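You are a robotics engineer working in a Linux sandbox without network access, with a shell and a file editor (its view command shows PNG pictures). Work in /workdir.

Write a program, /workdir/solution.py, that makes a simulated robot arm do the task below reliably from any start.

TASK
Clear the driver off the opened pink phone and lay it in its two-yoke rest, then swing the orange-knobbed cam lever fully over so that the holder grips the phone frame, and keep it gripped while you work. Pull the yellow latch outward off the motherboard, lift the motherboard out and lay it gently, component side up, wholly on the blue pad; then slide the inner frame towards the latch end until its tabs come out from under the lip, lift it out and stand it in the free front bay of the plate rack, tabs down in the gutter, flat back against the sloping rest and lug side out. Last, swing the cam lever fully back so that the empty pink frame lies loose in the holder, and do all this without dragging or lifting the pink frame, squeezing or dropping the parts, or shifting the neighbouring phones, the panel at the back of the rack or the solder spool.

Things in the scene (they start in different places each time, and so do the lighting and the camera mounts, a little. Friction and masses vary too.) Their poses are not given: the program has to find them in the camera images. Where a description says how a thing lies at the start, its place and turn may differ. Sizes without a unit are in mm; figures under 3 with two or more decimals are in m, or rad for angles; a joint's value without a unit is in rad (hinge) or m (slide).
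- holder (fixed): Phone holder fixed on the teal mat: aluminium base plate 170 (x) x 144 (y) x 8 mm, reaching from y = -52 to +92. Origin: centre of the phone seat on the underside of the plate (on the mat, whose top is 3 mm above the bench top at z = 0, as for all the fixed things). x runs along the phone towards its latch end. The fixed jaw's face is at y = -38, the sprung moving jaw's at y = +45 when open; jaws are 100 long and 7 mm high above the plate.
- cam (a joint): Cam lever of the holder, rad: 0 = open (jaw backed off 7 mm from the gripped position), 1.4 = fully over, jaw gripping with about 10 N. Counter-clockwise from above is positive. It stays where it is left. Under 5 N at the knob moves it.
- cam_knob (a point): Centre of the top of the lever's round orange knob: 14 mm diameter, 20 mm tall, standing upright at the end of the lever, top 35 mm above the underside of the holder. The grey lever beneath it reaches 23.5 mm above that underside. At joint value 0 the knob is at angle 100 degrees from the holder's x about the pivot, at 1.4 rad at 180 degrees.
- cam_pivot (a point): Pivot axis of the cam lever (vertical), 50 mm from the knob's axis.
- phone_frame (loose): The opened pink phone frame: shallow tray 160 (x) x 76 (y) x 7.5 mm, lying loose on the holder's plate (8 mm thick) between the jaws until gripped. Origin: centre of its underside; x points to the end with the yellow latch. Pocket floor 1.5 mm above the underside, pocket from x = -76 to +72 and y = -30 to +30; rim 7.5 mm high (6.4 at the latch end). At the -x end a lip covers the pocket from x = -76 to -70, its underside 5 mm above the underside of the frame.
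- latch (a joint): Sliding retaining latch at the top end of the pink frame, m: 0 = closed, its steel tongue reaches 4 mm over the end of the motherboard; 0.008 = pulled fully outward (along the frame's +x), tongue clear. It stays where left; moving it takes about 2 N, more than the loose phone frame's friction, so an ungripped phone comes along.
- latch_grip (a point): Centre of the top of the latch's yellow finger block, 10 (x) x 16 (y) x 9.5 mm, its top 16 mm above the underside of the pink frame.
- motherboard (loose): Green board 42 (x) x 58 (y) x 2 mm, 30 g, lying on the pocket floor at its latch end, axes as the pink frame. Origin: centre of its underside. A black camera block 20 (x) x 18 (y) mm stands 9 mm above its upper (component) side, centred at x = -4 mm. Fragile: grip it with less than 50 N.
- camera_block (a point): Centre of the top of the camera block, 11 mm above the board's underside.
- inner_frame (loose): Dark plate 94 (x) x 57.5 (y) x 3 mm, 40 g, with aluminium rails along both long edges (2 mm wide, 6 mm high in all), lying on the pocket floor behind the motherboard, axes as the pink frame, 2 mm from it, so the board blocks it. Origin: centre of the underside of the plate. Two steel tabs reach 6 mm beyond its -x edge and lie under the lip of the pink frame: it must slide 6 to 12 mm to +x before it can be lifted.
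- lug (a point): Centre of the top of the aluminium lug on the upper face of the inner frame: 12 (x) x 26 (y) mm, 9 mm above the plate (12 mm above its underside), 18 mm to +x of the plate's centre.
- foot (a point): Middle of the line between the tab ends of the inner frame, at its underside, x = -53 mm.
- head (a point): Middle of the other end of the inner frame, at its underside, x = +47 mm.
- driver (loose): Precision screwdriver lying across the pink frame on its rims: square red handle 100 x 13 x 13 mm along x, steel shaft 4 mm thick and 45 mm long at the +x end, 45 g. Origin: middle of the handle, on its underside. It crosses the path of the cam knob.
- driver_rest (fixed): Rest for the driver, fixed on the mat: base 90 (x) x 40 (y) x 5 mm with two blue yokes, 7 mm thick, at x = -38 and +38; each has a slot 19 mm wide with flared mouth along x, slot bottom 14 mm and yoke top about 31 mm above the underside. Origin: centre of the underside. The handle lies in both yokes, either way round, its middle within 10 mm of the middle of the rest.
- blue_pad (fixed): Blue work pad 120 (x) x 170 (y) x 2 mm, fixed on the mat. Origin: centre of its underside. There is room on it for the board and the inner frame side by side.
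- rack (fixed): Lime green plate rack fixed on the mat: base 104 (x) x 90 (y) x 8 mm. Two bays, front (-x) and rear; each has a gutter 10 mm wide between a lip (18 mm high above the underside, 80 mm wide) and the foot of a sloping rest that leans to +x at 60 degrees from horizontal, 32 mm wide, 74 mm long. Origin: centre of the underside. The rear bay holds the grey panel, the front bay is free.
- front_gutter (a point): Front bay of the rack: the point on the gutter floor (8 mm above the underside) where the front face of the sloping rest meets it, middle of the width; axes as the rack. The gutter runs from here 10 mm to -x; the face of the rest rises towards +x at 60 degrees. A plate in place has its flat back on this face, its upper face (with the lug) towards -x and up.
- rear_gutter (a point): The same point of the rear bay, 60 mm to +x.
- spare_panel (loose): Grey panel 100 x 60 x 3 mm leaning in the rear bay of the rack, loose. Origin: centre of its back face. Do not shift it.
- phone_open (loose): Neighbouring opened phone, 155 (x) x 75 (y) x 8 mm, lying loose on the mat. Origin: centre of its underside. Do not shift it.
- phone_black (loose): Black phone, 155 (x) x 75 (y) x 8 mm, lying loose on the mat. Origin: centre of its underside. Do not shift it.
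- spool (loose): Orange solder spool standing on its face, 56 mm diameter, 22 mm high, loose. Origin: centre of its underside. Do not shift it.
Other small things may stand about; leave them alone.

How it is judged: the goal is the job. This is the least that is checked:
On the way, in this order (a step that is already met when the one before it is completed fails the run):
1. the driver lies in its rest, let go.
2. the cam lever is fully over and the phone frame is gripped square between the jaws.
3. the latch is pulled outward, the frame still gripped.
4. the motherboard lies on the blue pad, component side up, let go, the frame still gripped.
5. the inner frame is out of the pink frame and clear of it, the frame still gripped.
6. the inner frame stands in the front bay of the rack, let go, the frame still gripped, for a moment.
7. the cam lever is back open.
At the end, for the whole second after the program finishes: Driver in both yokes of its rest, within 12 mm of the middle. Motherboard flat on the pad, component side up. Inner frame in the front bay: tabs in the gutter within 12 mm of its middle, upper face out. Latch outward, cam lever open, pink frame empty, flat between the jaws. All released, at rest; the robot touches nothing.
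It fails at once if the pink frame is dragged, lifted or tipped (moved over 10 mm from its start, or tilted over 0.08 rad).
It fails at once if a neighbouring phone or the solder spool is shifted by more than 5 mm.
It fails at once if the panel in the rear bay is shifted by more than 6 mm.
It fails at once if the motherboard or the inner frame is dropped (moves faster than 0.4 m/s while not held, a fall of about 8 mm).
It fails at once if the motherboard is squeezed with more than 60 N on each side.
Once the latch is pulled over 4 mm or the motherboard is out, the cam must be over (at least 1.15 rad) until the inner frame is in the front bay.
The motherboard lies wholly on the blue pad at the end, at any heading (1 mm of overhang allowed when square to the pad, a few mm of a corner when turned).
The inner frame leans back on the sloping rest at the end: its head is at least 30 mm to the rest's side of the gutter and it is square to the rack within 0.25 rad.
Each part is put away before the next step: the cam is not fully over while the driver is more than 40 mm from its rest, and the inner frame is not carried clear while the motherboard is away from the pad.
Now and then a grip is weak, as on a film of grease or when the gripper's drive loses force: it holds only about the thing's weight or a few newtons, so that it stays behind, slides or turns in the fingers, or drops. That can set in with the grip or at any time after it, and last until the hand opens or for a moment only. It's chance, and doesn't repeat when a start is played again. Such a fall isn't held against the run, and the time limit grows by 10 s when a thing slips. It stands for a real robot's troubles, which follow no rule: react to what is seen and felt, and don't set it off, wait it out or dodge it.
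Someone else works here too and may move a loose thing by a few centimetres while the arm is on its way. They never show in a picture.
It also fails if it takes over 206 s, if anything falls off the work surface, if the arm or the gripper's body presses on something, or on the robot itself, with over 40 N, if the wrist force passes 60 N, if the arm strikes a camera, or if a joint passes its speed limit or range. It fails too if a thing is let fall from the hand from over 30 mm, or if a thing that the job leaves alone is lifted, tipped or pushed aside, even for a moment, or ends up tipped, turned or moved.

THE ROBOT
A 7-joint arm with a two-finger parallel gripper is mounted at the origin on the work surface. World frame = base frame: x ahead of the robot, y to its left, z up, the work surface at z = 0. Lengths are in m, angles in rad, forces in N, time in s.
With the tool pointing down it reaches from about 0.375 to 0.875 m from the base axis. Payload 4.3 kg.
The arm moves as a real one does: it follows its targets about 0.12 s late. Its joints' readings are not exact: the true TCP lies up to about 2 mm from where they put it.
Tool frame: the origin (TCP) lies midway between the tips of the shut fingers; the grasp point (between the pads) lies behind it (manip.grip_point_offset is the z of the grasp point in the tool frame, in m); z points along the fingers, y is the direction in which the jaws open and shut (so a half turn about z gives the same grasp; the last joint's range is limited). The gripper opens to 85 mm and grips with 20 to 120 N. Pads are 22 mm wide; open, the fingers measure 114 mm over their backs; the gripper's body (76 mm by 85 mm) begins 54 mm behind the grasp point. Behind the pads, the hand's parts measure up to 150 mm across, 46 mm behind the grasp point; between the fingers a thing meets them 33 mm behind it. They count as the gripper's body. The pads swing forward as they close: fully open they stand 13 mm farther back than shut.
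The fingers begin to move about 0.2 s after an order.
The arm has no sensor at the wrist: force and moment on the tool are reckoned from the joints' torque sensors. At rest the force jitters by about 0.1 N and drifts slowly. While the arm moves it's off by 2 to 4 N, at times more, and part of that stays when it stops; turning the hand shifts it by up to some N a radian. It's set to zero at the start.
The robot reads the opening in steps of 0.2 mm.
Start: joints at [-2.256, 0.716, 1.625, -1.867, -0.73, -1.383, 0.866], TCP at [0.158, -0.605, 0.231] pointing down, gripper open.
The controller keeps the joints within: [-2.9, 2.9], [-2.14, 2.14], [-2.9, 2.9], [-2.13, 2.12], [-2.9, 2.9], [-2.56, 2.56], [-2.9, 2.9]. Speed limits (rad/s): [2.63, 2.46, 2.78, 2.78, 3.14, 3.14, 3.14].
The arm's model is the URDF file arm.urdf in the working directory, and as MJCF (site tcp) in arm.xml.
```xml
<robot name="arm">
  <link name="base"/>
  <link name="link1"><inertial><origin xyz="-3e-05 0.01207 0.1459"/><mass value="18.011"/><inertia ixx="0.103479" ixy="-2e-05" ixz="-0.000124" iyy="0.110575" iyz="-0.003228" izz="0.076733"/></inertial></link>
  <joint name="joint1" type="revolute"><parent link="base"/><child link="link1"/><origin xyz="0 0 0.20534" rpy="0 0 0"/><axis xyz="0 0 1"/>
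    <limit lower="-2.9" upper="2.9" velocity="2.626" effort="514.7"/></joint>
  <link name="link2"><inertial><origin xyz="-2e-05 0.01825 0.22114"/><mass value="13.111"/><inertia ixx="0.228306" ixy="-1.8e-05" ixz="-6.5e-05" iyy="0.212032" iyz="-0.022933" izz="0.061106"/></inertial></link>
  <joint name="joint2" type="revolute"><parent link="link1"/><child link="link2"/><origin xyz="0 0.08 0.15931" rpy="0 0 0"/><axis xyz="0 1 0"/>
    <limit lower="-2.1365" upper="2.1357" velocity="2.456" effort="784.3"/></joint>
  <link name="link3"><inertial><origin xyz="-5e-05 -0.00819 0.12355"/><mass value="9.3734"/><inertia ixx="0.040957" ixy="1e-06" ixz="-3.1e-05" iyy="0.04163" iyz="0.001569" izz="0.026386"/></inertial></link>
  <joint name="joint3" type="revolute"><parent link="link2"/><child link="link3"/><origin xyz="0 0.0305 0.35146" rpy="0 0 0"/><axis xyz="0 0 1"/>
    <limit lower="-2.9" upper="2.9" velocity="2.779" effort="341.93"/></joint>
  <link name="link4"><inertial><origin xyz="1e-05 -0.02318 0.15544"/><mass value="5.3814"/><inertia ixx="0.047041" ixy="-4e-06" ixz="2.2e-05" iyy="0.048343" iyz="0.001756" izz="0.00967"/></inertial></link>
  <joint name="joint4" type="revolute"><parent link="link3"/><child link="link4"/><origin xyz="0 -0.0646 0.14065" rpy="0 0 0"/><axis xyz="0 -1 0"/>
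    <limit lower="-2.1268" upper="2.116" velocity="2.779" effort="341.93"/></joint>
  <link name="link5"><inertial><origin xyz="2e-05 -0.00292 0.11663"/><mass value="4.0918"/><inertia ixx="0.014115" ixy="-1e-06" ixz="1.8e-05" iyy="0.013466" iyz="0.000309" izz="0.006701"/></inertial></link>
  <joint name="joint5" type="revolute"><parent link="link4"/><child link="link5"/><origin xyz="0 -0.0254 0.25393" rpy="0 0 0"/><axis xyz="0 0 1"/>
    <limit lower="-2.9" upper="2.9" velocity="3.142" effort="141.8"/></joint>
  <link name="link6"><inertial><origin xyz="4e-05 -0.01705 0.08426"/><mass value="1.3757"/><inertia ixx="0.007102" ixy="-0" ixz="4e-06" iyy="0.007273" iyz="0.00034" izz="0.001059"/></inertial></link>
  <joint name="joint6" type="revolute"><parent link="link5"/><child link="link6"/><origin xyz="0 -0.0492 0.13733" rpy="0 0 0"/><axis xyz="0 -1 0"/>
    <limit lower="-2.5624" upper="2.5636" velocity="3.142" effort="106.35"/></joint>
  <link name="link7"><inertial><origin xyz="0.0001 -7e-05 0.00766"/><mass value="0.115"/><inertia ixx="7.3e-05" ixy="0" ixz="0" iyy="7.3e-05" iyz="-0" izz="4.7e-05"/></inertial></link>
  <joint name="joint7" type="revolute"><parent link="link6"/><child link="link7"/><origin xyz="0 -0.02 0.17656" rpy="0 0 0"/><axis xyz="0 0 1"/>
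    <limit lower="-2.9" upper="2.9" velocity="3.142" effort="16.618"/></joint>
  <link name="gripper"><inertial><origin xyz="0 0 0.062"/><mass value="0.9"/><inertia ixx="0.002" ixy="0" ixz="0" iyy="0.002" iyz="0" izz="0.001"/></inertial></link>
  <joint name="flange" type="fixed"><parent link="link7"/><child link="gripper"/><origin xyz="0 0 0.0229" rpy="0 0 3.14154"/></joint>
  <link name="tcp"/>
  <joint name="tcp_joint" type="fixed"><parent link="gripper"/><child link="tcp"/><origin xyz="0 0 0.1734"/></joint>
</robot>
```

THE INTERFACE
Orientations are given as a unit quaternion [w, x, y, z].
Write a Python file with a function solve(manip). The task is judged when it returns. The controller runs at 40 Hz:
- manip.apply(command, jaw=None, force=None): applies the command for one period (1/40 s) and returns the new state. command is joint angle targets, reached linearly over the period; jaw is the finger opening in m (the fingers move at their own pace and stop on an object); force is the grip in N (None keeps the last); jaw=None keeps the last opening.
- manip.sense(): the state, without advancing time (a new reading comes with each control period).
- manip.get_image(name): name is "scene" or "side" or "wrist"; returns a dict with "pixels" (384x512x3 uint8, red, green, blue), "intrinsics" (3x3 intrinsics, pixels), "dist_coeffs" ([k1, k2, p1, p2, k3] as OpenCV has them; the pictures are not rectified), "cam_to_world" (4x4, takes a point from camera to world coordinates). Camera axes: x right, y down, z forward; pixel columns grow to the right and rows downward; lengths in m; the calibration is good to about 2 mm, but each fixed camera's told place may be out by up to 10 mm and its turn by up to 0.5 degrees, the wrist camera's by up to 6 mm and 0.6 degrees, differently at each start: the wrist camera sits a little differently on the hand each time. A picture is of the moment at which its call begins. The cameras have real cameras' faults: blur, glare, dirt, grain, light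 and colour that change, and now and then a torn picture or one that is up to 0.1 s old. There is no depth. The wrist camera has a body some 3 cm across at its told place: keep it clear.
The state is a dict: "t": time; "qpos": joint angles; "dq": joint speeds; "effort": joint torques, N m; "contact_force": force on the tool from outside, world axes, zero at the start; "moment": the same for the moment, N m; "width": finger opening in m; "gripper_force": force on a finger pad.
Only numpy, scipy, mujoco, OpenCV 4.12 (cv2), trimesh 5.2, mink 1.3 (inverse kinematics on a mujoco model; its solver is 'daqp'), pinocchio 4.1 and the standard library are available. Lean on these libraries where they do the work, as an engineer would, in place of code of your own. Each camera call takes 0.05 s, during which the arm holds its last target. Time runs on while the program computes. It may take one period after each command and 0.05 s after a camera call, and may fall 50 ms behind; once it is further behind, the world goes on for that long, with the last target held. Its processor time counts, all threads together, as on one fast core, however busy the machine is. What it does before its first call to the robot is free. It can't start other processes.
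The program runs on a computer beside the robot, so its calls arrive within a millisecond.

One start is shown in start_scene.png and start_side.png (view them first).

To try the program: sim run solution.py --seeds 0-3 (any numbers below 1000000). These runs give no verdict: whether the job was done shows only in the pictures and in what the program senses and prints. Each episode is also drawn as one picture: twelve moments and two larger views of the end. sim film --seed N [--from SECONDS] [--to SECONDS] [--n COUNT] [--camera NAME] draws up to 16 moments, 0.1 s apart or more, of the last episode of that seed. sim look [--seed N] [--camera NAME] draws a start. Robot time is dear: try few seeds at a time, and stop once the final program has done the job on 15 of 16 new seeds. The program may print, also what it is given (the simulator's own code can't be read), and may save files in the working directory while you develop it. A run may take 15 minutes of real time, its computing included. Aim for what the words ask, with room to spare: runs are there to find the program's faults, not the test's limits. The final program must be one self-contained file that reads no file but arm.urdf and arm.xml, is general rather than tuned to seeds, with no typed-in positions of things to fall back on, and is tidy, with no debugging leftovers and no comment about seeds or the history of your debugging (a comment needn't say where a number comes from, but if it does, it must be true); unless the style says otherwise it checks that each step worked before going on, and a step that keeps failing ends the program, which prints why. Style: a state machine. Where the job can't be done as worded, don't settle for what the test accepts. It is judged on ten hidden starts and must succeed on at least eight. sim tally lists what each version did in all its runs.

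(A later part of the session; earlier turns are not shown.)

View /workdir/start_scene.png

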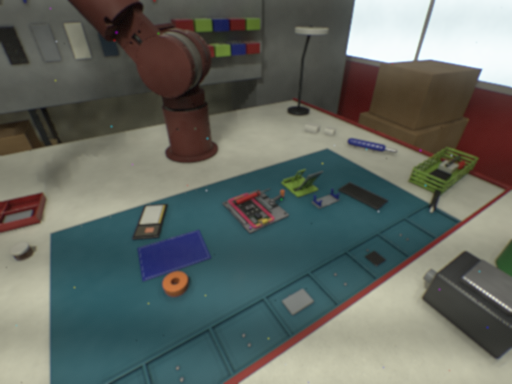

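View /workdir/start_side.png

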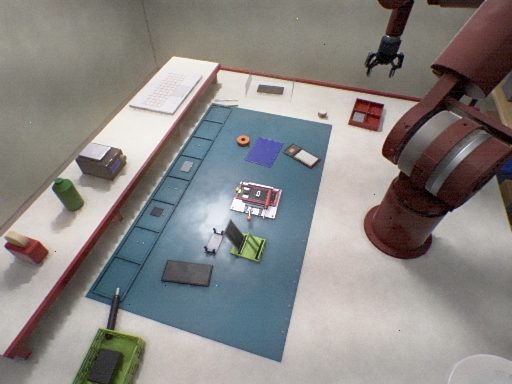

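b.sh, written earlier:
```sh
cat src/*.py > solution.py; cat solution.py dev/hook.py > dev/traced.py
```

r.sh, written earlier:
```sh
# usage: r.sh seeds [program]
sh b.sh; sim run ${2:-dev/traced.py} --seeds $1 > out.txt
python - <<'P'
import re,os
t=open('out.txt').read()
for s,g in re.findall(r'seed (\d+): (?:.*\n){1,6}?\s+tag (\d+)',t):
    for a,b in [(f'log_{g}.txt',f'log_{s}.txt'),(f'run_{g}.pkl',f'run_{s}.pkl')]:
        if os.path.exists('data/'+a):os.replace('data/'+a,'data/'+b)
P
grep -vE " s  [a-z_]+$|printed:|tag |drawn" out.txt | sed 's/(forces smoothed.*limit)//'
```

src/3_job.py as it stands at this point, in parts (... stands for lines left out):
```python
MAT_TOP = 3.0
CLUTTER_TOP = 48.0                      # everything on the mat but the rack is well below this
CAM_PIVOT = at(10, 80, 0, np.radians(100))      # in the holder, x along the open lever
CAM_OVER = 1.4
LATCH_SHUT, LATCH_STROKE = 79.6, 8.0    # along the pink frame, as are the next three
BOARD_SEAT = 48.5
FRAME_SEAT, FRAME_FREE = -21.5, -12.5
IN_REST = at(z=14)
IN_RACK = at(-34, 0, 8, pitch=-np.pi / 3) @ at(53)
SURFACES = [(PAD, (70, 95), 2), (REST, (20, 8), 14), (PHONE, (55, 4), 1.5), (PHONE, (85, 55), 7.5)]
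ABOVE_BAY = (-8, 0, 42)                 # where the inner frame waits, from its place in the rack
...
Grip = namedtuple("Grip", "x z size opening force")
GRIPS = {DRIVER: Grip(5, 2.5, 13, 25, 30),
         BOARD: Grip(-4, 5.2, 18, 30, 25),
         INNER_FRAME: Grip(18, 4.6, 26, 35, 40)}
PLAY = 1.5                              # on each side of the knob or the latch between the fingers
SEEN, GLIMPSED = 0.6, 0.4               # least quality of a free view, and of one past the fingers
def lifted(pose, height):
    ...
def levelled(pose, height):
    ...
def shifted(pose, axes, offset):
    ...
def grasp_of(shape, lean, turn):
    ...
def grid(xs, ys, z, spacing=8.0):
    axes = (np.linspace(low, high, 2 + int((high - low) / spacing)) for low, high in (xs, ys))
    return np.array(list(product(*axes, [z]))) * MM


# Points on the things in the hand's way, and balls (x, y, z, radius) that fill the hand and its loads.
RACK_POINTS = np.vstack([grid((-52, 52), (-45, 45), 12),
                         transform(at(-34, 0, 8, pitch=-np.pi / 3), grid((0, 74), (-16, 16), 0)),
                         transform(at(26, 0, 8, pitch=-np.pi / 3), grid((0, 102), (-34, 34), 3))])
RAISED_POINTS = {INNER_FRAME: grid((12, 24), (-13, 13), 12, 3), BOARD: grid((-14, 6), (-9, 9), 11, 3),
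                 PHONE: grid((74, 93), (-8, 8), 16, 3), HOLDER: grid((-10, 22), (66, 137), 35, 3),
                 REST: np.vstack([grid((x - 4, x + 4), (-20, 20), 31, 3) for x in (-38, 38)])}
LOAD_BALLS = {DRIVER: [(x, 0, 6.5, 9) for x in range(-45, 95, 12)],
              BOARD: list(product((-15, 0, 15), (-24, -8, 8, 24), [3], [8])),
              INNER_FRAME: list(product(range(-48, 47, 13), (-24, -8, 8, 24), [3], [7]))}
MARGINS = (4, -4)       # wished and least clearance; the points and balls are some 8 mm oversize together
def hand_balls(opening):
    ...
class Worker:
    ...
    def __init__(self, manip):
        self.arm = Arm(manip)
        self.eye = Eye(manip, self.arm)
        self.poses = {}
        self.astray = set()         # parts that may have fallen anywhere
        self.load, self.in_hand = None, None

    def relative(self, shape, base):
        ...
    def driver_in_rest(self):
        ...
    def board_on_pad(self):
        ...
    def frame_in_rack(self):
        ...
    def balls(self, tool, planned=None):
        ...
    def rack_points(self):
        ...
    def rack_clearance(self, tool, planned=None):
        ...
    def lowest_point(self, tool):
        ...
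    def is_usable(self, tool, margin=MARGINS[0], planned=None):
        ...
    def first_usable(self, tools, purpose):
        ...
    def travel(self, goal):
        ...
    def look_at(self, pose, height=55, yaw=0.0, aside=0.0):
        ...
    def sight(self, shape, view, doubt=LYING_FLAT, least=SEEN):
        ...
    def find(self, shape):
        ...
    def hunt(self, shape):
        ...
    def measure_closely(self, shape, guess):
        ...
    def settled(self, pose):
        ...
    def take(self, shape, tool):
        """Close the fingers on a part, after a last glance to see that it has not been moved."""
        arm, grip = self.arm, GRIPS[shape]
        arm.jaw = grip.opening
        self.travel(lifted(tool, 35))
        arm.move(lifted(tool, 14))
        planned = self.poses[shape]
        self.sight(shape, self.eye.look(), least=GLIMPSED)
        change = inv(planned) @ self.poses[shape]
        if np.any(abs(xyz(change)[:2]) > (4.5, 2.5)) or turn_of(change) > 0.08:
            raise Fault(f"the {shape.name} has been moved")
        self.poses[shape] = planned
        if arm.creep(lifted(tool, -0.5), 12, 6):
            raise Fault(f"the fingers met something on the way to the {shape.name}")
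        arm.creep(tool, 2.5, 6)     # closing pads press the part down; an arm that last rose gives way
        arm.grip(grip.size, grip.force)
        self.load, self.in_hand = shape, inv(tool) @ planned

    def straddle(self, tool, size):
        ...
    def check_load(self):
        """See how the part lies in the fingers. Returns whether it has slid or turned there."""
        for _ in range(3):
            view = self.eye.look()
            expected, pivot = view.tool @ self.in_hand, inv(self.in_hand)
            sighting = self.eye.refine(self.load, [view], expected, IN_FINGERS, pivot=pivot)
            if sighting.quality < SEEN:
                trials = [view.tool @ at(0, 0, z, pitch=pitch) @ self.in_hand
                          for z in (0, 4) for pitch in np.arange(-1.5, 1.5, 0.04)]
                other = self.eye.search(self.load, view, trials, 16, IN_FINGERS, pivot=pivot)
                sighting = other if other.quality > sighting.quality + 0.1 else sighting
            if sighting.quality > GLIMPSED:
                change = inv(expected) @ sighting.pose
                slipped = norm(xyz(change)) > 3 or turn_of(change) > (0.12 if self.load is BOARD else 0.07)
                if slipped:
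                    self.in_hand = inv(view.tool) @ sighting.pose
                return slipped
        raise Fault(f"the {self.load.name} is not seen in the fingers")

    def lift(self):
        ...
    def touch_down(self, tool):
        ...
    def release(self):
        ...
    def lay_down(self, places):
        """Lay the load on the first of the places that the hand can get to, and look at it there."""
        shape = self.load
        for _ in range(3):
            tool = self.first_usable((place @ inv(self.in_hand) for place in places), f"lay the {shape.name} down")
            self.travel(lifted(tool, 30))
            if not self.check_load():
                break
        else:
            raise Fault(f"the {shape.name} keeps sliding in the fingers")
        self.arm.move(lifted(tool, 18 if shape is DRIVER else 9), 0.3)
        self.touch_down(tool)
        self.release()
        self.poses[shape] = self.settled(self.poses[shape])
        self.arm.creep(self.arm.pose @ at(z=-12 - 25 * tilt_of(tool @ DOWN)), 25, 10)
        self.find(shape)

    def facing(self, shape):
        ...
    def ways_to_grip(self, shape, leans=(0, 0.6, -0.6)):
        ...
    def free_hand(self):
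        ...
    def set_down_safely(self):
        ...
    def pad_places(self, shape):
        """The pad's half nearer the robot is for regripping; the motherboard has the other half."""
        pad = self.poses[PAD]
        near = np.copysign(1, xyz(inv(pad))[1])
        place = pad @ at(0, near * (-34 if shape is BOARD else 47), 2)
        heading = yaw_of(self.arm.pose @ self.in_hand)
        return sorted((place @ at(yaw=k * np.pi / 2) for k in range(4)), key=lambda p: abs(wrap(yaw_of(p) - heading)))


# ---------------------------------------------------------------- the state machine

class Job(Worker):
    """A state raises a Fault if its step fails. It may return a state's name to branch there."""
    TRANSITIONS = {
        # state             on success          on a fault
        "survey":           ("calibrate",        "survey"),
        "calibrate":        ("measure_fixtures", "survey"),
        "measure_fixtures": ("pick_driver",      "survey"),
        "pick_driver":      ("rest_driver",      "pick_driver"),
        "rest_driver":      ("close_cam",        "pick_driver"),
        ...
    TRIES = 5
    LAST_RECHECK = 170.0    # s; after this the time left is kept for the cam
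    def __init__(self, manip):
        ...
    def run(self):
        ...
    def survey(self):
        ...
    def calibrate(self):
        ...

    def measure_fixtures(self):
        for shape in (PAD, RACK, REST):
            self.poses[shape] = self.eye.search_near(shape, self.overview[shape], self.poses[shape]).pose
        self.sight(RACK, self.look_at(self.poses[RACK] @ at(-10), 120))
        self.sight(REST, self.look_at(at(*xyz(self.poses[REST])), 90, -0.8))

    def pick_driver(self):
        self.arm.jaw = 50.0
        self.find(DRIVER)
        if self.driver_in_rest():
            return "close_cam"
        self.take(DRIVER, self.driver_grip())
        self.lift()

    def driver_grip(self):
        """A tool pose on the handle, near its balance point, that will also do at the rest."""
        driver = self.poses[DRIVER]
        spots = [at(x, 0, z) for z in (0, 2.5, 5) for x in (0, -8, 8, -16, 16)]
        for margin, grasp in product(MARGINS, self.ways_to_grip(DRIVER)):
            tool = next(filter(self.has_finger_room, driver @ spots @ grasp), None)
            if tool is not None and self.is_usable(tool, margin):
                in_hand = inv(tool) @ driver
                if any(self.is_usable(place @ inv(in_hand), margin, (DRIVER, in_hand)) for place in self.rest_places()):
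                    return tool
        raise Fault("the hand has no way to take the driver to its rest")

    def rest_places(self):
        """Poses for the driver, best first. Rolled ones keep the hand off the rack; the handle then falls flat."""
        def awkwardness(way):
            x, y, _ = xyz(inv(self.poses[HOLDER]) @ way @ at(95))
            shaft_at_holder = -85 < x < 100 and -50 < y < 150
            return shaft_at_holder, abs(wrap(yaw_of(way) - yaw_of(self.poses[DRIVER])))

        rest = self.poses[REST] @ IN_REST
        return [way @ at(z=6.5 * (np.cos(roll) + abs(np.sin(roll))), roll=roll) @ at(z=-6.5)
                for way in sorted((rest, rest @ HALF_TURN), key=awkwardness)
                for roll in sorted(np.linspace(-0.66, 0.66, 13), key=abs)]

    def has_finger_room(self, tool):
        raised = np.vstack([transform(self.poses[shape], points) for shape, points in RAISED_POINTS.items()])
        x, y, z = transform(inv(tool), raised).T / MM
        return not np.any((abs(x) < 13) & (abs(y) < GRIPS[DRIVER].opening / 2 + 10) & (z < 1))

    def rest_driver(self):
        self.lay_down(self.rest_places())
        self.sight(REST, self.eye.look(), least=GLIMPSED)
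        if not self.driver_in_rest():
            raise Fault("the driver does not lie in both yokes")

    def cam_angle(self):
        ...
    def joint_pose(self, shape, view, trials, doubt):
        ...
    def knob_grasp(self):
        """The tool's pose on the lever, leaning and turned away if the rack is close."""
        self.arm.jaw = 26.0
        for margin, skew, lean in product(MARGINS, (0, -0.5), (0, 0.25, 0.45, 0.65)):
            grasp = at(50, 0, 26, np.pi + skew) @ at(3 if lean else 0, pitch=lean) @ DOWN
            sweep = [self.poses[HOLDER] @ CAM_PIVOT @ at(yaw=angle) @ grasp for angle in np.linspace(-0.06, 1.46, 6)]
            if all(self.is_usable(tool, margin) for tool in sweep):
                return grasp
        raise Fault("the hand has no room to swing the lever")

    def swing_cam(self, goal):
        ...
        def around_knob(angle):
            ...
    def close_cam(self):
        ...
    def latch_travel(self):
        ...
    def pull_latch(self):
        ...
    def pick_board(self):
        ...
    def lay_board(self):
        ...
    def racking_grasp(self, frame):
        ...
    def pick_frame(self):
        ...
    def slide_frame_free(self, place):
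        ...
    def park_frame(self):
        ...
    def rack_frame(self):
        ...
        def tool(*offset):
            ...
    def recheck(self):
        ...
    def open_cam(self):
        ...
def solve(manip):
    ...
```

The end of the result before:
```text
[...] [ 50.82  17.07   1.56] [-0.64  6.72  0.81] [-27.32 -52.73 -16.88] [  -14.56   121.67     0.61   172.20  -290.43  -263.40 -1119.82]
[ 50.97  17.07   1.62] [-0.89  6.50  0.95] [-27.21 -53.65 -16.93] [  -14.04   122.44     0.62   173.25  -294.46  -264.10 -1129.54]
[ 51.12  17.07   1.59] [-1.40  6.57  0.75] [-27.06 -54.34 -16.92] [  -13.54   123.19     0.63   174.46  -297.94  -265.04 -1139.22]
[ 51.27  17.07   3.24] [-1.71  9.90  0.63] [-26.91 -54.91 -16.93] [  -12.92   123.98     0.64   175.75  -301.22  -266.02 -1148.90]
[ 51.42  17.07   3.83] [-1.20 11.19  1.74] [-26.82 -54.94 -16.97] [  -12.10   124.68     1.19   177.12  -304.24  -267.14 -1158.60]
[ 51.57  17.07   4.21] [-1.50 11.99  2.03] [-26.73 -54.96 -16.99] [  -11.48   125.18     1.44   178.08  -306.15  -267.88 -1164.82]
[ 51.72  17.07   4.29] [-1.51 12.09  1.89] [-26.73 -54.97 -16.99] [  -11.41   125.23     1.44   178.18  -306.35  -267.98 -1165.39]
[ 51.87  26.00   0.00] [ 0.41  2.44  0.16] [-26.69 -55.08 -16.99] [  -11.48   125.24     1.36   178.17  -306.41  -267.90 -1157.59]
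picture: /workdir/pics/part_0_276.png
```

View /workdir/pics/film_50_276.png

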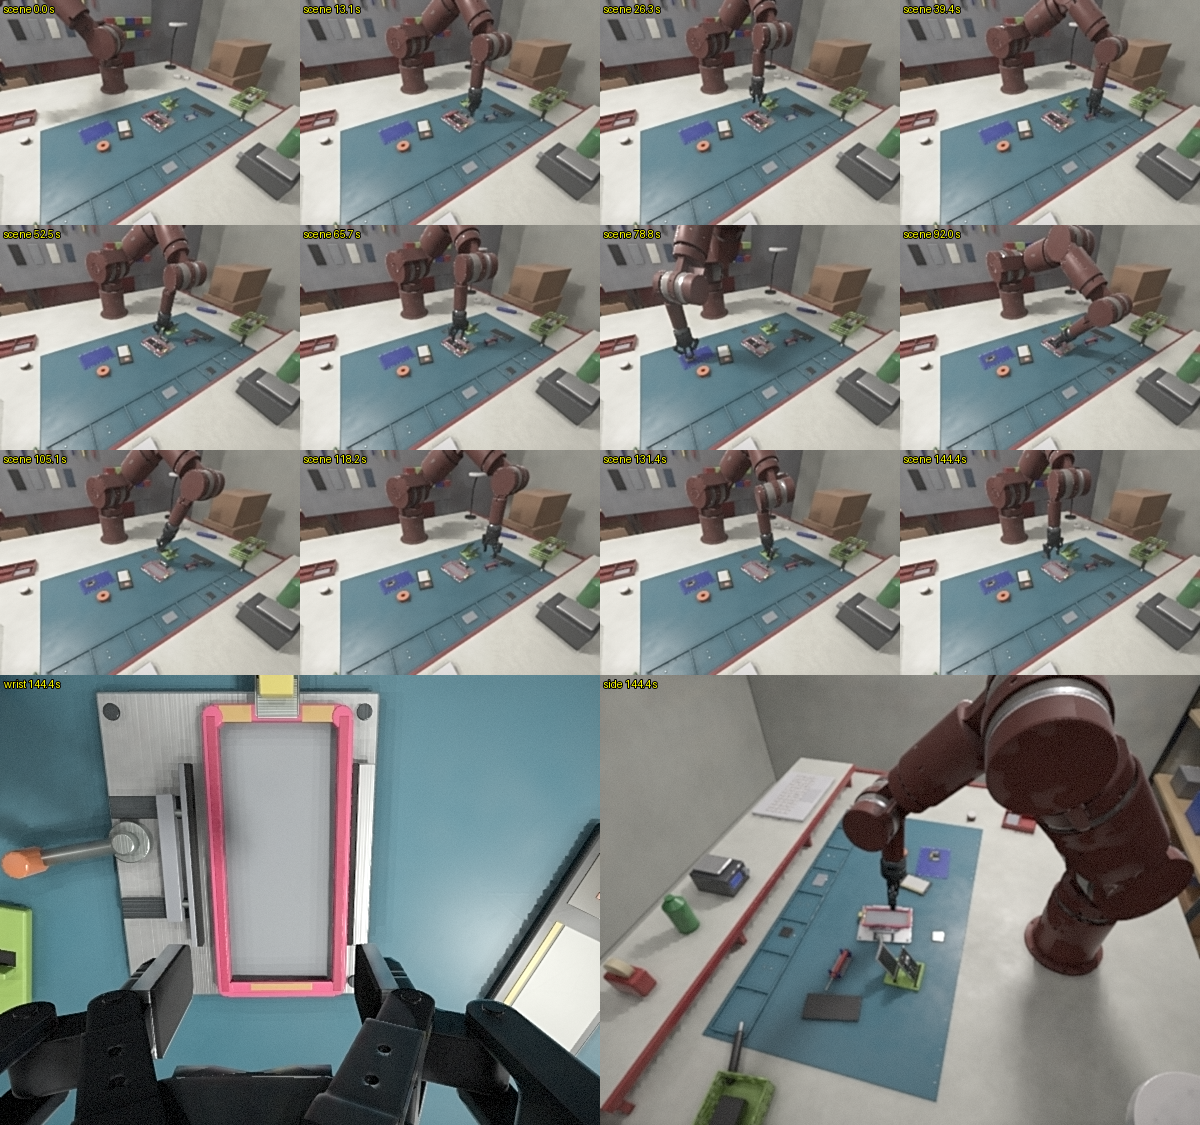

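```bash
cd /workdir; sed -i 's/product(MARGINS, (0, -0.5), (0, 0.25/product(MARGINS, (0, -0.25, -0.5), (0, 0.25/' src/3_job.py
cat > dev/inject.py <<'P'

_S={'done':set(),'until':-1}
def INJECT(j):
    arm=j.arm;t=arm.state['t']
    if 'm' not in _S:
        m=_S['m']=arm.manip
        class W:
            def apply(s,q,jaw,force):return m.apply(q,jaw=_S['w'] if arm.state['t']<_S['until'] else jaw,force=force)
        arm.manip=W()
    if j.load and j.load not in _S['done'] and arm.held_width:
        goal={DRIVER:REST,BOARD:PAD,INNER_FRAME:RACK}[j.load]
        a,b,p=xyz(j.poses[j.load])[:2],xyz(j.poses[goal])[:2],xyz(arm.pose@j.in_hand)[:2]
        frac=.1+.65*((abs(b[0])*7.3)%1)
        if norm(p-a)>frac*norm(b-a):
            _S['done'].add(j.load);_S['until']=t+.3;_S['w']=(arm.width+4)*MM;print('DROP',j.load.name,round(t,1),round(frac,2))
P
sh b.sh; cat dev/traced.py dev/inject.py > dev/drops.py; sh r.sh 100-103 dev/drops.py;  grep drawn out.txt
python - <<'P'
import glob,pickle,numpy as np
for f in sorted(glob.glob('data/run_*.pkl')):
    try:T=pickle.load(open(f,'rb'))[1]
    except: continue
    g=T[:,2];w=T[:,1];ev=[]
    for i in range(10,len(T)-12):
        if g[i-3]>15 and g[i]<6 and w[i:i+10].max()<w[i-3]+3 and (not ev or T[i,0]-ev[-1][0]>1):ev.append((round(T[i,0],1),round(g[i+2],1)))
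    print(f,np.array(ev).tolist())
P
```

```text
seed 100: ran (68.93 s, 3.3 s of it while the program computed)
  peaks : {'wrist_N': 21.93, 'joint_speed': 0.68}
    DROP driver 32.0 0.53
      32.8 s  rest_driver failed: the part slipped out of the fingers
      43.5 s  pick_driver failed: the fingers met something on the way to the driver
      49.2 s  pick_driver failed: the fingers met something on the way to the driver
      55.0 s  pick_driver failed: the fingers met something on the way to the driver
      60.9 s  pick_driver failed: the fingers met something on the way to the driver
      66.7 s  pick_driver failed: the fingers met something on the way to the driver
    Giving up: pick_driver failed 5 times, last because the fingers met something on the way to the driver.
seed 101: ran (48.18 s, 3.21 s of it while the program computed)
  peaks : {'wrist_N': 14.2, 'joint_speed': 0.69}
    DROP driver 30.7 0.34
      31.4 s  rest_driver failed: the part slipped out of the fingers
      38.2 s  pick_driver failed: the hand has no way to take the driver to its rest
      40.6 s  pick_driver failed: the hand has no way to take the driver to its rest
      42.3 s  pick_driver failed: the hand has no way to take the driver to its rest
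      44.1 s  pick_driver failed: the hand has no way to take the driver to its rest
      45.9 s  pick_driver failed: the hand has no way to take the driver to its rest
    Giving up: pick_driver failed 5 times, last because the hand has no way to take the driver to its rest.
seed 102: ran (165.36 s, 5.83 s of it while the program computed)
  peaks : {'wrist_N': 17.1, 'joint_speed': 0.69}
    DROP driver 32.9 0.53
      33.6 s  rest_driver failed: the part slipped out of the fingers
    DROP motherboard 86.2 0.15
      87.0 s  lay_board failed: the part slipped out of the fingers
    DROP inner frame 120.6 0.35
     121.4 s  rack_frame failed: the part slipped out of the fingers
    The job is done.
seed 103: ran (165.14 s, 5.64 s of it while the program computed)
  peaks : {'wrist_N': 16.62, 'joint_speed': 0.69}
    DROP driver 32.4 0.49
      33.1 s  rest_driver failed: the part slipped out of the fingers
    DROP motherboard 86.6 0.36
      87.4 s  lay_board failed: the part slipped out of the fingers
    DROP inner frame 120.3 0.16
     121.1 s  rack_frame failed: the part slipped out of the fingers
    The job is done.
4 run
seed 100 drawn, picture: /workdir/pics/film_54_100.png
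seed 101 drawn, picture: /workdir/pics/film_54_101.png
seed 102 drawn, picture: /workdir/pics/film_54_102.png
seed 103 drawn, picture: /workdir/pics/film_54_103.png
data/run_0.pkl []
data/run_1.pkl []
data/run_100.pkl []
data/run_101.pkl []
data/run_102.pkl []
data/run_103.pkl []
data/run_104.pkl []
data/run_105.pkl []
data/run_106.pkl [[68.2, 2.2]]
data/run_107.pkl []
data/run_12.pkl []
data/run_24.pkl []
data/run_258.pkl []
data/run_276.pkl [[90.4, 3.5]]
data/run_30.pkl []
data/run_4.pkl []
data/run_45.pkl []
data/run_6.pkl []
```

```bash
cd /workdir; for s in 100 101; do awk '$1>30 && $1<50' data/log_$s.txt | cut -c1-170; done; for s in 106 276; do grep -B4 FAULT data/log_$s.txt | cut -c1-140|head -6; done; python -c "
import cv2,numpy as np
cv2.imwrite('m.png',np.vstack([cv2.imread(f'pics/film_54_{s}.png')[675:] for s in (100,101,102,103)]))"
```

View /workdir/m.png

```text
  30.4   creep [ 0.  0. 12.]  left [-0.  0.  0.] Fmax [ 2.14  2.29 -6.95] Fend [ 2.43  1.46 -6.38] grip 31.019
  30.6    inhand 10 driver [ 0.5  -0.18  0.12 -0.   -0.01  0.  ] 0.832
  30.6 < pick_driver None
  30.6 > rest_driver
  32.8 FAULT rest_driver the part slipped out of the fingers
  32.8 > free_hand
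  33.7   creep [ 0.  0. 15.]  left [-0.  0.  0.] Fmax [-0.07 -0.85 -1.7 ] Fend [-0.39  0.11  0.18] grip 0.0
  33.7 < free_hand None
  33.7 > pick_driver
  34.6    see 11 driver [ 653.13 -223.43   17.44    1.39    0.      0.  ] 0.379
  37.0    see 12 driver [ 607.82 -154.92    4.      0.81    0.      0.  ] 0.955
  37.2    see 12 driver [ 609.5  -159.34   15.98    0.81    0.      0.  ] 0.924
  37.2    see 12 driver [ 631.73 -219.68   13.98    1.42    0.06    0.03] 0.515
  39.8    see 13 driver [ 607.73 -155.13    4.46    0.81    0.03   -0.  ] 0.909
  39.8    see 13 driver [ 607.08 -154.09    0.35   -2.37    0.09   -0.  ] 0.727
  39.8    see 14 driver [ 607.41 -154.61    4.27    0.8     0.01   -0.  ] 0.848
  39.9    see 14 driver [ 607.64 -154.31    6.09   -2.34    0.09    0.  ] 0.667
  39.9    stereo 13 driver [ 607.4  -154.74    3.33    0.8     0.01   -0.  ] 0.894
  39.9    stereo 13 driver [ 607.09 -154.87    2.19   -2.34    0.05    0.  ] 0.659
  39.9    stereo 13 driver [ 607.42 -154.75    3.34    0.8     0.01   -0.  ] 0.902
  39.9    stereo 13 driver [ 607.08 -154.92    2.28   -2.34    0.05    0.  ] 0.644
  42.2    see 15 driver [ 606.38 -155.16    2.98    0.8     0.      0.  ] 0.833
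  43.5   creep [  0.   -0.  -14.5] contact left [ 0.    0.   -6.04] Fmax [ 0.55 -0.15 21.53] Fend [ 0.15 -1.63 -0.65] grip 0.0
  43.5 FAULT pick_driver the fingers met something on the way to the driver
  43.5 > free_hand
  44.4   creep [ 0.  0. 15.]  left [-0.  0.  0.] Fmax [ 0.08 -1.19  0.44] Fend [ 0.02 -0.99  0.17] grip 0.0
  44.4 < free_hand None
  44.4 > pick_driver
  45.9    see 16 driver [ 607.48 -154.43    3.03    0.8     0.      0.  ] 0.793
  48.0    see 17 driver [ 606.33 -155.15    3.      0.8     0.      0.  ] 0.818
  49.2   creep [  0.   -0.  -14.5] contact left [ 0.    0.   -6.04] Fmax [-1.5   1.23 23.34] Fend [1.73 0.24 1.41] grip 0.0
  49.2 FAULT pick_driver the fingers met something on the way to the driver
  49.2 > free_hand
  31.4 FAULT rest_driver the part slipped out of the fingers
  31.4 > free_hand
  32.4   creep [ 0.  0. 15.]  left [-0. -0.  0.] Fmax [ 0.02 -2.05  0.85] Fend [ 0.37 -1.18  0.47] grip 0.0
  32.4 < free_hand None
  32.4 > pick_driver
  33.3    see 11 driver [664.75 149.57  17.66   1.58   0.     0.  ] 0.333
  35.4    see 12 driver [639.41  87.     4.02   2.37   0.     0.  ] 1.0
  35.6    see 12 driver [642.64  88.7   15.98   2.37   0.     0.  ] 0.909
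  35.6    see 12 driver [668.68 156.02  17.48   1.58   0.04  -0.01] 0.47
  38.2    see 13 driver [640.35  87.26   8.57   2.38   0.07  -0.  ] 0.985
  38.3    see 13 driver [640.71  87.25   5.41  -0.75  -0.04   0.  ] 0.712
  38.3    see 14 driver [640.28  87.59   6.89   2.37   0.03   0.  ] 1.0
  38.3    see 14 driver [633.27  94.23   6.17  -0.77  -0.02  -0.  ] 0.712
  38.3    stereo 13 driver [640.31  87.53   7.28   2.38   0.07  -0.  ] 1.0
  38.3    stereo 13 driver [641.36  86.62   7.28  -0.76  -0.06   0.  ] 0.682
  38.4    stereo 13 driver [640.33  87.52   7.28   2.38   0.07   0.  ] 1.0
  38.4    stereo 13 driver [633.2   94.24   6.51  -0.75  -0.11  -0.  ] 0.705
  38.4 FAULT pick_driver the hand has no way to take the driver to its rest
  38.4 > free_hand
  39.3   creep [ 0.  0. 15.]  left [-0. -0.  0.] Fmax [-2.22 -0.32 -1.08] Fend [-1.23 -0.37 -0.3 ] grip 0.0
  39.3 < free_hand None
  39.3 > pick_driver
  40.6    see 15 driver [640.34  87.46   7.33   2.38   0.07  -0.  ] 1.0
  40.6 FAULT pick_driver the hand has no way to take the driver to its rest
  40.6 > free_hand
  41.5   creep [ 0.  0. 15.]  left [-0. -0.  0.] Fmax [ 1.68 -0.25  1.53] Fend [ 1.53 -0.34  1.3 ] grip 0.0
  41.5 < free_hand None
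  41.5 > pick_driver
  42.4    see 16 driver [640.36  87.46   7.37   2.38   0.07  -0.  ] 1.0
  42.4 FAULT pick_driver the hand has no way to take the driver to its rest
  42.4 > free_hand
  43.3   creep [ 0.  0. 15.]  left [-0. -0.  0.] Fmax [ 2.2   0.67 -0.4 ] Fend [ 1.73  0.1  -0.19] grip 0.0
  43.3 < free_hand None
  43.3 > pick_driver
  44.2    see 17 driver [640.39  87.48   7.42   2.38   0.07  -0.  ] 1.0
  44.2 FAULT pick_driver the hand has no way to take the driver to its rest
  44.2 > free_hand
  45.1   creep [ 0.  0. 15.]  left [-0. -0.  0.] Fmax [ 0.53  1.13 -1.5 ] Fend [ 0.16  1.06 -1.35] grip 0.0
  45.1 < free_hand None
  45.1 > pick_driver
  46.0    see 18 driver [640.4   87.45   7.46   2.38   0.07  -0.  ] 1.0
  46.0 FAULT pick_driver the hand has no way to take the driver to its rest
  46.0 > free_hand
  46.9   creep [ 0.  0. 15.]  left [-0. -0.  0.] Fmax [-0.45  0.75 -1.7 ] Fend [-0.02  0.78  0.62] grip 0.0
  46.9 < free_hand None
  65.2    see 20 motherboard [604.16 -48.5   11.84   0.01   0.     0.  ] 0.937
  66.6   creep [  0.   -0.  -14.5]  left [ 0. -0. -0.] Fmax [ 2.08 -0.07 -1.05] Fend [ 1.87 -0.29 -0.84] grip 0.0
  66.9   creep [ 0.  -0.   0.5]  left [-0.  0.  0.] Fmax [-0.1  -0.27 -0.54] Fend [ 0.04  0.06 -0.  ] grip 0.0
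  67.4   grip 16.878 force 25.747 peak 26.808 dF [-0.73  0.4  -0.05]
  68.2 FAULT pick_board the grip has gone weak
  88.1   creep [  0.    0.  -14.5]  left [ 0.  0. -0.] Fmax [ 0.    0.41 -2.68] Fend [-0.58  0.19 -0.95] grip 0.0
  88.5   creep [0.  0.  0.5]  left [-0. -0.  0.] Fmax [-0.07 -0.02 -0.33] Fend [-0.07 -0.02 -0.33] grip 0.0
  89.0   grip 23.668 force 39.108 peak 39.113 dF [0.28 0.21 1.52]
  89.6   creep [0. 0. 1.]  left [-0. -0.  0.] Fmax [-0.14  0.83 -2.22] Fend [ 0.15  1.11 -1.93] grip 39.191
  90.4 FAULT pick_frame the grip has gone weak
--
```

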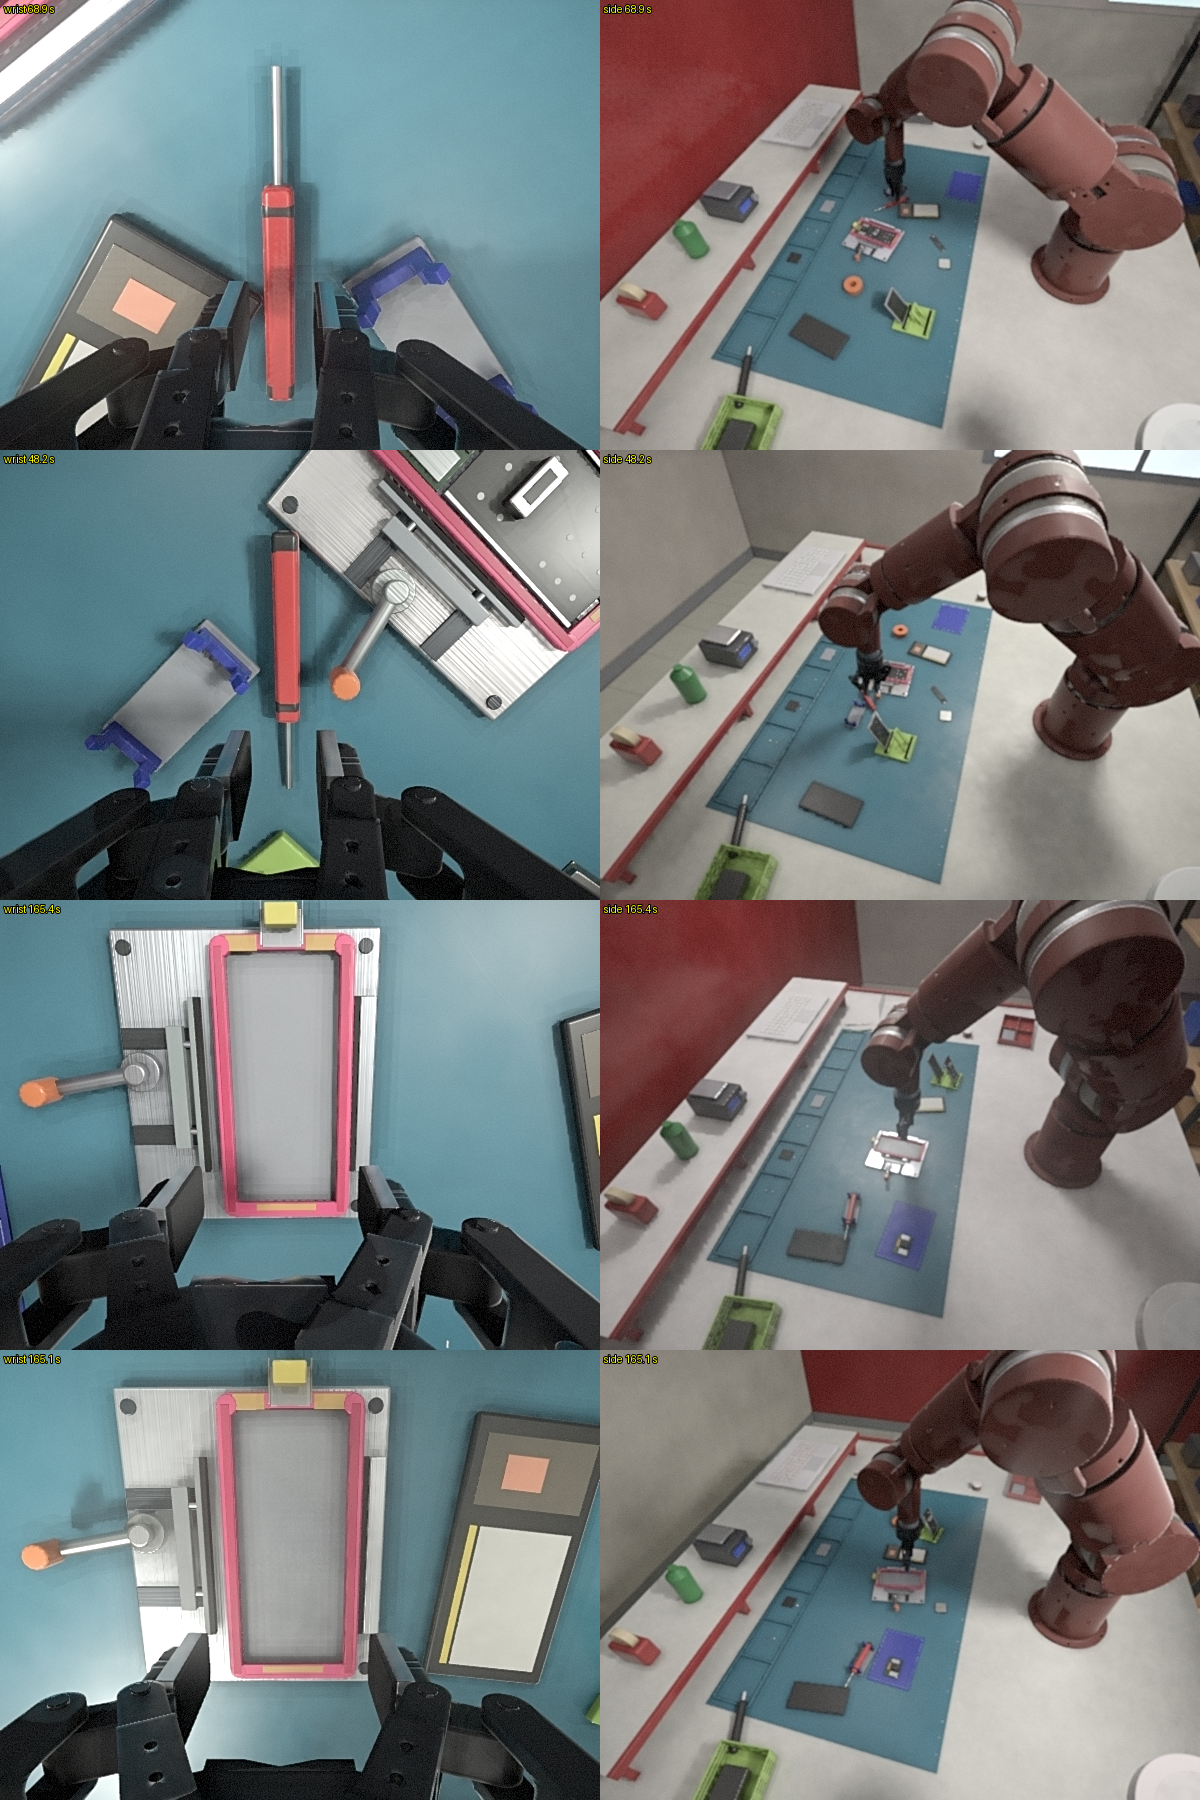

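```bash
cd /workdir; python - <<'P'
exec(open('dev/ed.py').read())
between(J,'    def pick_driver(','    def rest_places(','''    def pick_driver(self):
        self.arm.jaw = 50.0
        self.find(DRIVER)
        if self.driver_in_rest():
            return "close_cam"
        grips = self.driver_grips()
        direct = next((tool for margin, tool in product(MARGINS, grips) if self.suits_rest(tool, margin)), None)
        self.take(DRIVER, self.first_usable(grips, "grip the driver") if direct is None else direct)
        self.lift()
        return "park_driver" if direct is None else "rest_driver"

    def driver_grips(self):
        """For each way to grip, the tool pose nearest the handle's balance point where the fingers fit."""
        offsets = sorted(product(range(-40, 33, 8), (0, 2.5, 5, 7)), key=lambda o: abs(o[0]) + 7 * o[1])
        spots = self.poses[DRIVER] @ [at(x, 0, z) for x, z in offsets]
        grips = (next(filter(self.has_finger_room, spots @ grasp), None) for grasp in self.ways_to_grip(DRIVER))
        return [tool for tool in grips if tool is not None]

    def suits_rest(self, tool, margin):
        """Whether the driver can be taken with this tool pose and laid in its rest with the same grip."""
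        in_hand = inv(tool) @ self.poses[DRIVER]
        ends = self.rest_places() @ inv(in_hand)
        return (self.is_usable(tool, margin) and self.has_finger_room(ends[0])
                and any(self.is_usable(end, margin, (DRIVER, in_hand)) for end in ends))

''')
edit(J,('''        raised = np.vstack([transform(self.poses[shape], points) for shape, points in RAISED_POINTS.items()])
        x, y, z = transform(inv(tool), raised).T / MM''','''        raised = [transform(self.poses[shape], points) for shape, points in RAISED_POINTS.items()]
        x, y, z = transform(inv(tool), np.vstack(raised + self.bumps)).T / MM'''),
('''        self.load, self.in_hand = None, None
''','''        self.bumps = []             # where the fingertips were when they met something unforeseen
        self.load, self.in_hand = None, None
'''),
('''        if arm.creep(lifted(tool, -0.5), 12, 6):
''','''        if arm.creep(lifted(tool, -0.5), 12, 6):
            self.bumps.append(transform(arm.touched, grid((-6, 6), (-grip.opening / 2, grip.opening / 2), 0)))
'''),
('''    def rest_driver(self):''','''    def park_driver(self):
        """Lay the driver on the pad, where there is room for a better grip."""
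        self.lay_down(self.pad_places(DRIVER))

    def rest_driver(self):'''),
('''        "rest_driver":  ''','''        "park_driver":      ("pick_driver",      "pick_driver"),
        "rest_driver":  '''),
('''        for _ in range(3):
            self.travel(tool(*ABOVE_BAY))
            if not self.check_load():
                break
        else:
            raise Fault("the inner frame keeps sliding in the fingers")
''','''        for _ in range(2):      # a frame that goes on turning hangs loose, and the sloping rest will guide it
            self.travel(tool(*ABOVE_BAY))
            if not self.check_load():
                break
'''),
('''        place = pad @ at(0, near * (-34 if shape is BOARD else 47), 2)
        heading = yaw_of(self.arm.pose @ self.in_hand)
        return sorted((place @ at(yaw=k * np.pi / 2) for k in range(4)), key=lambda p: abs(wrap(yaw_of(p) - heading)))
''','''        y, quarters = {BOARD: (-34, range(4)), INNER_FRAME: (47, (0, 2)), DRIVER: (12, (1, 3))}[shape]
        places = [pad @ at(0, near * y, 2, quarter * np.pi / 2) for quarter in quarters]
        heading = yaw_of(self.arm.pose @ self.in_hand)
        return sorted(places, key=lambda place: abs(wrap(yaw_of(place) - heading)))
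'''),
)
P
grep -n "RAISED_POINTS =" -A3 src/3_job.py
```

```text
55:RAISED_POINTS = {INNER_FRAME: grid((12, 24), (-13, 13), 12, 3), BOARD: grid((-14, 6), (-9, 9), 11, 3),
56-                 PHONE: grid((74, 93), (-8, 8), 16, 3), HOLDER: grid((-10, 22), (66, 137), 35, 3),
57-                 REST: np.vstack([grid((x - 4, x + 4), (-20, 20), 31, 3) for x in (-38, 38)])}
58-LOAD_BALLS = {DRIVER: [(x, 0, 6.5, 9) for x in range(-45, 95, 12)],
```

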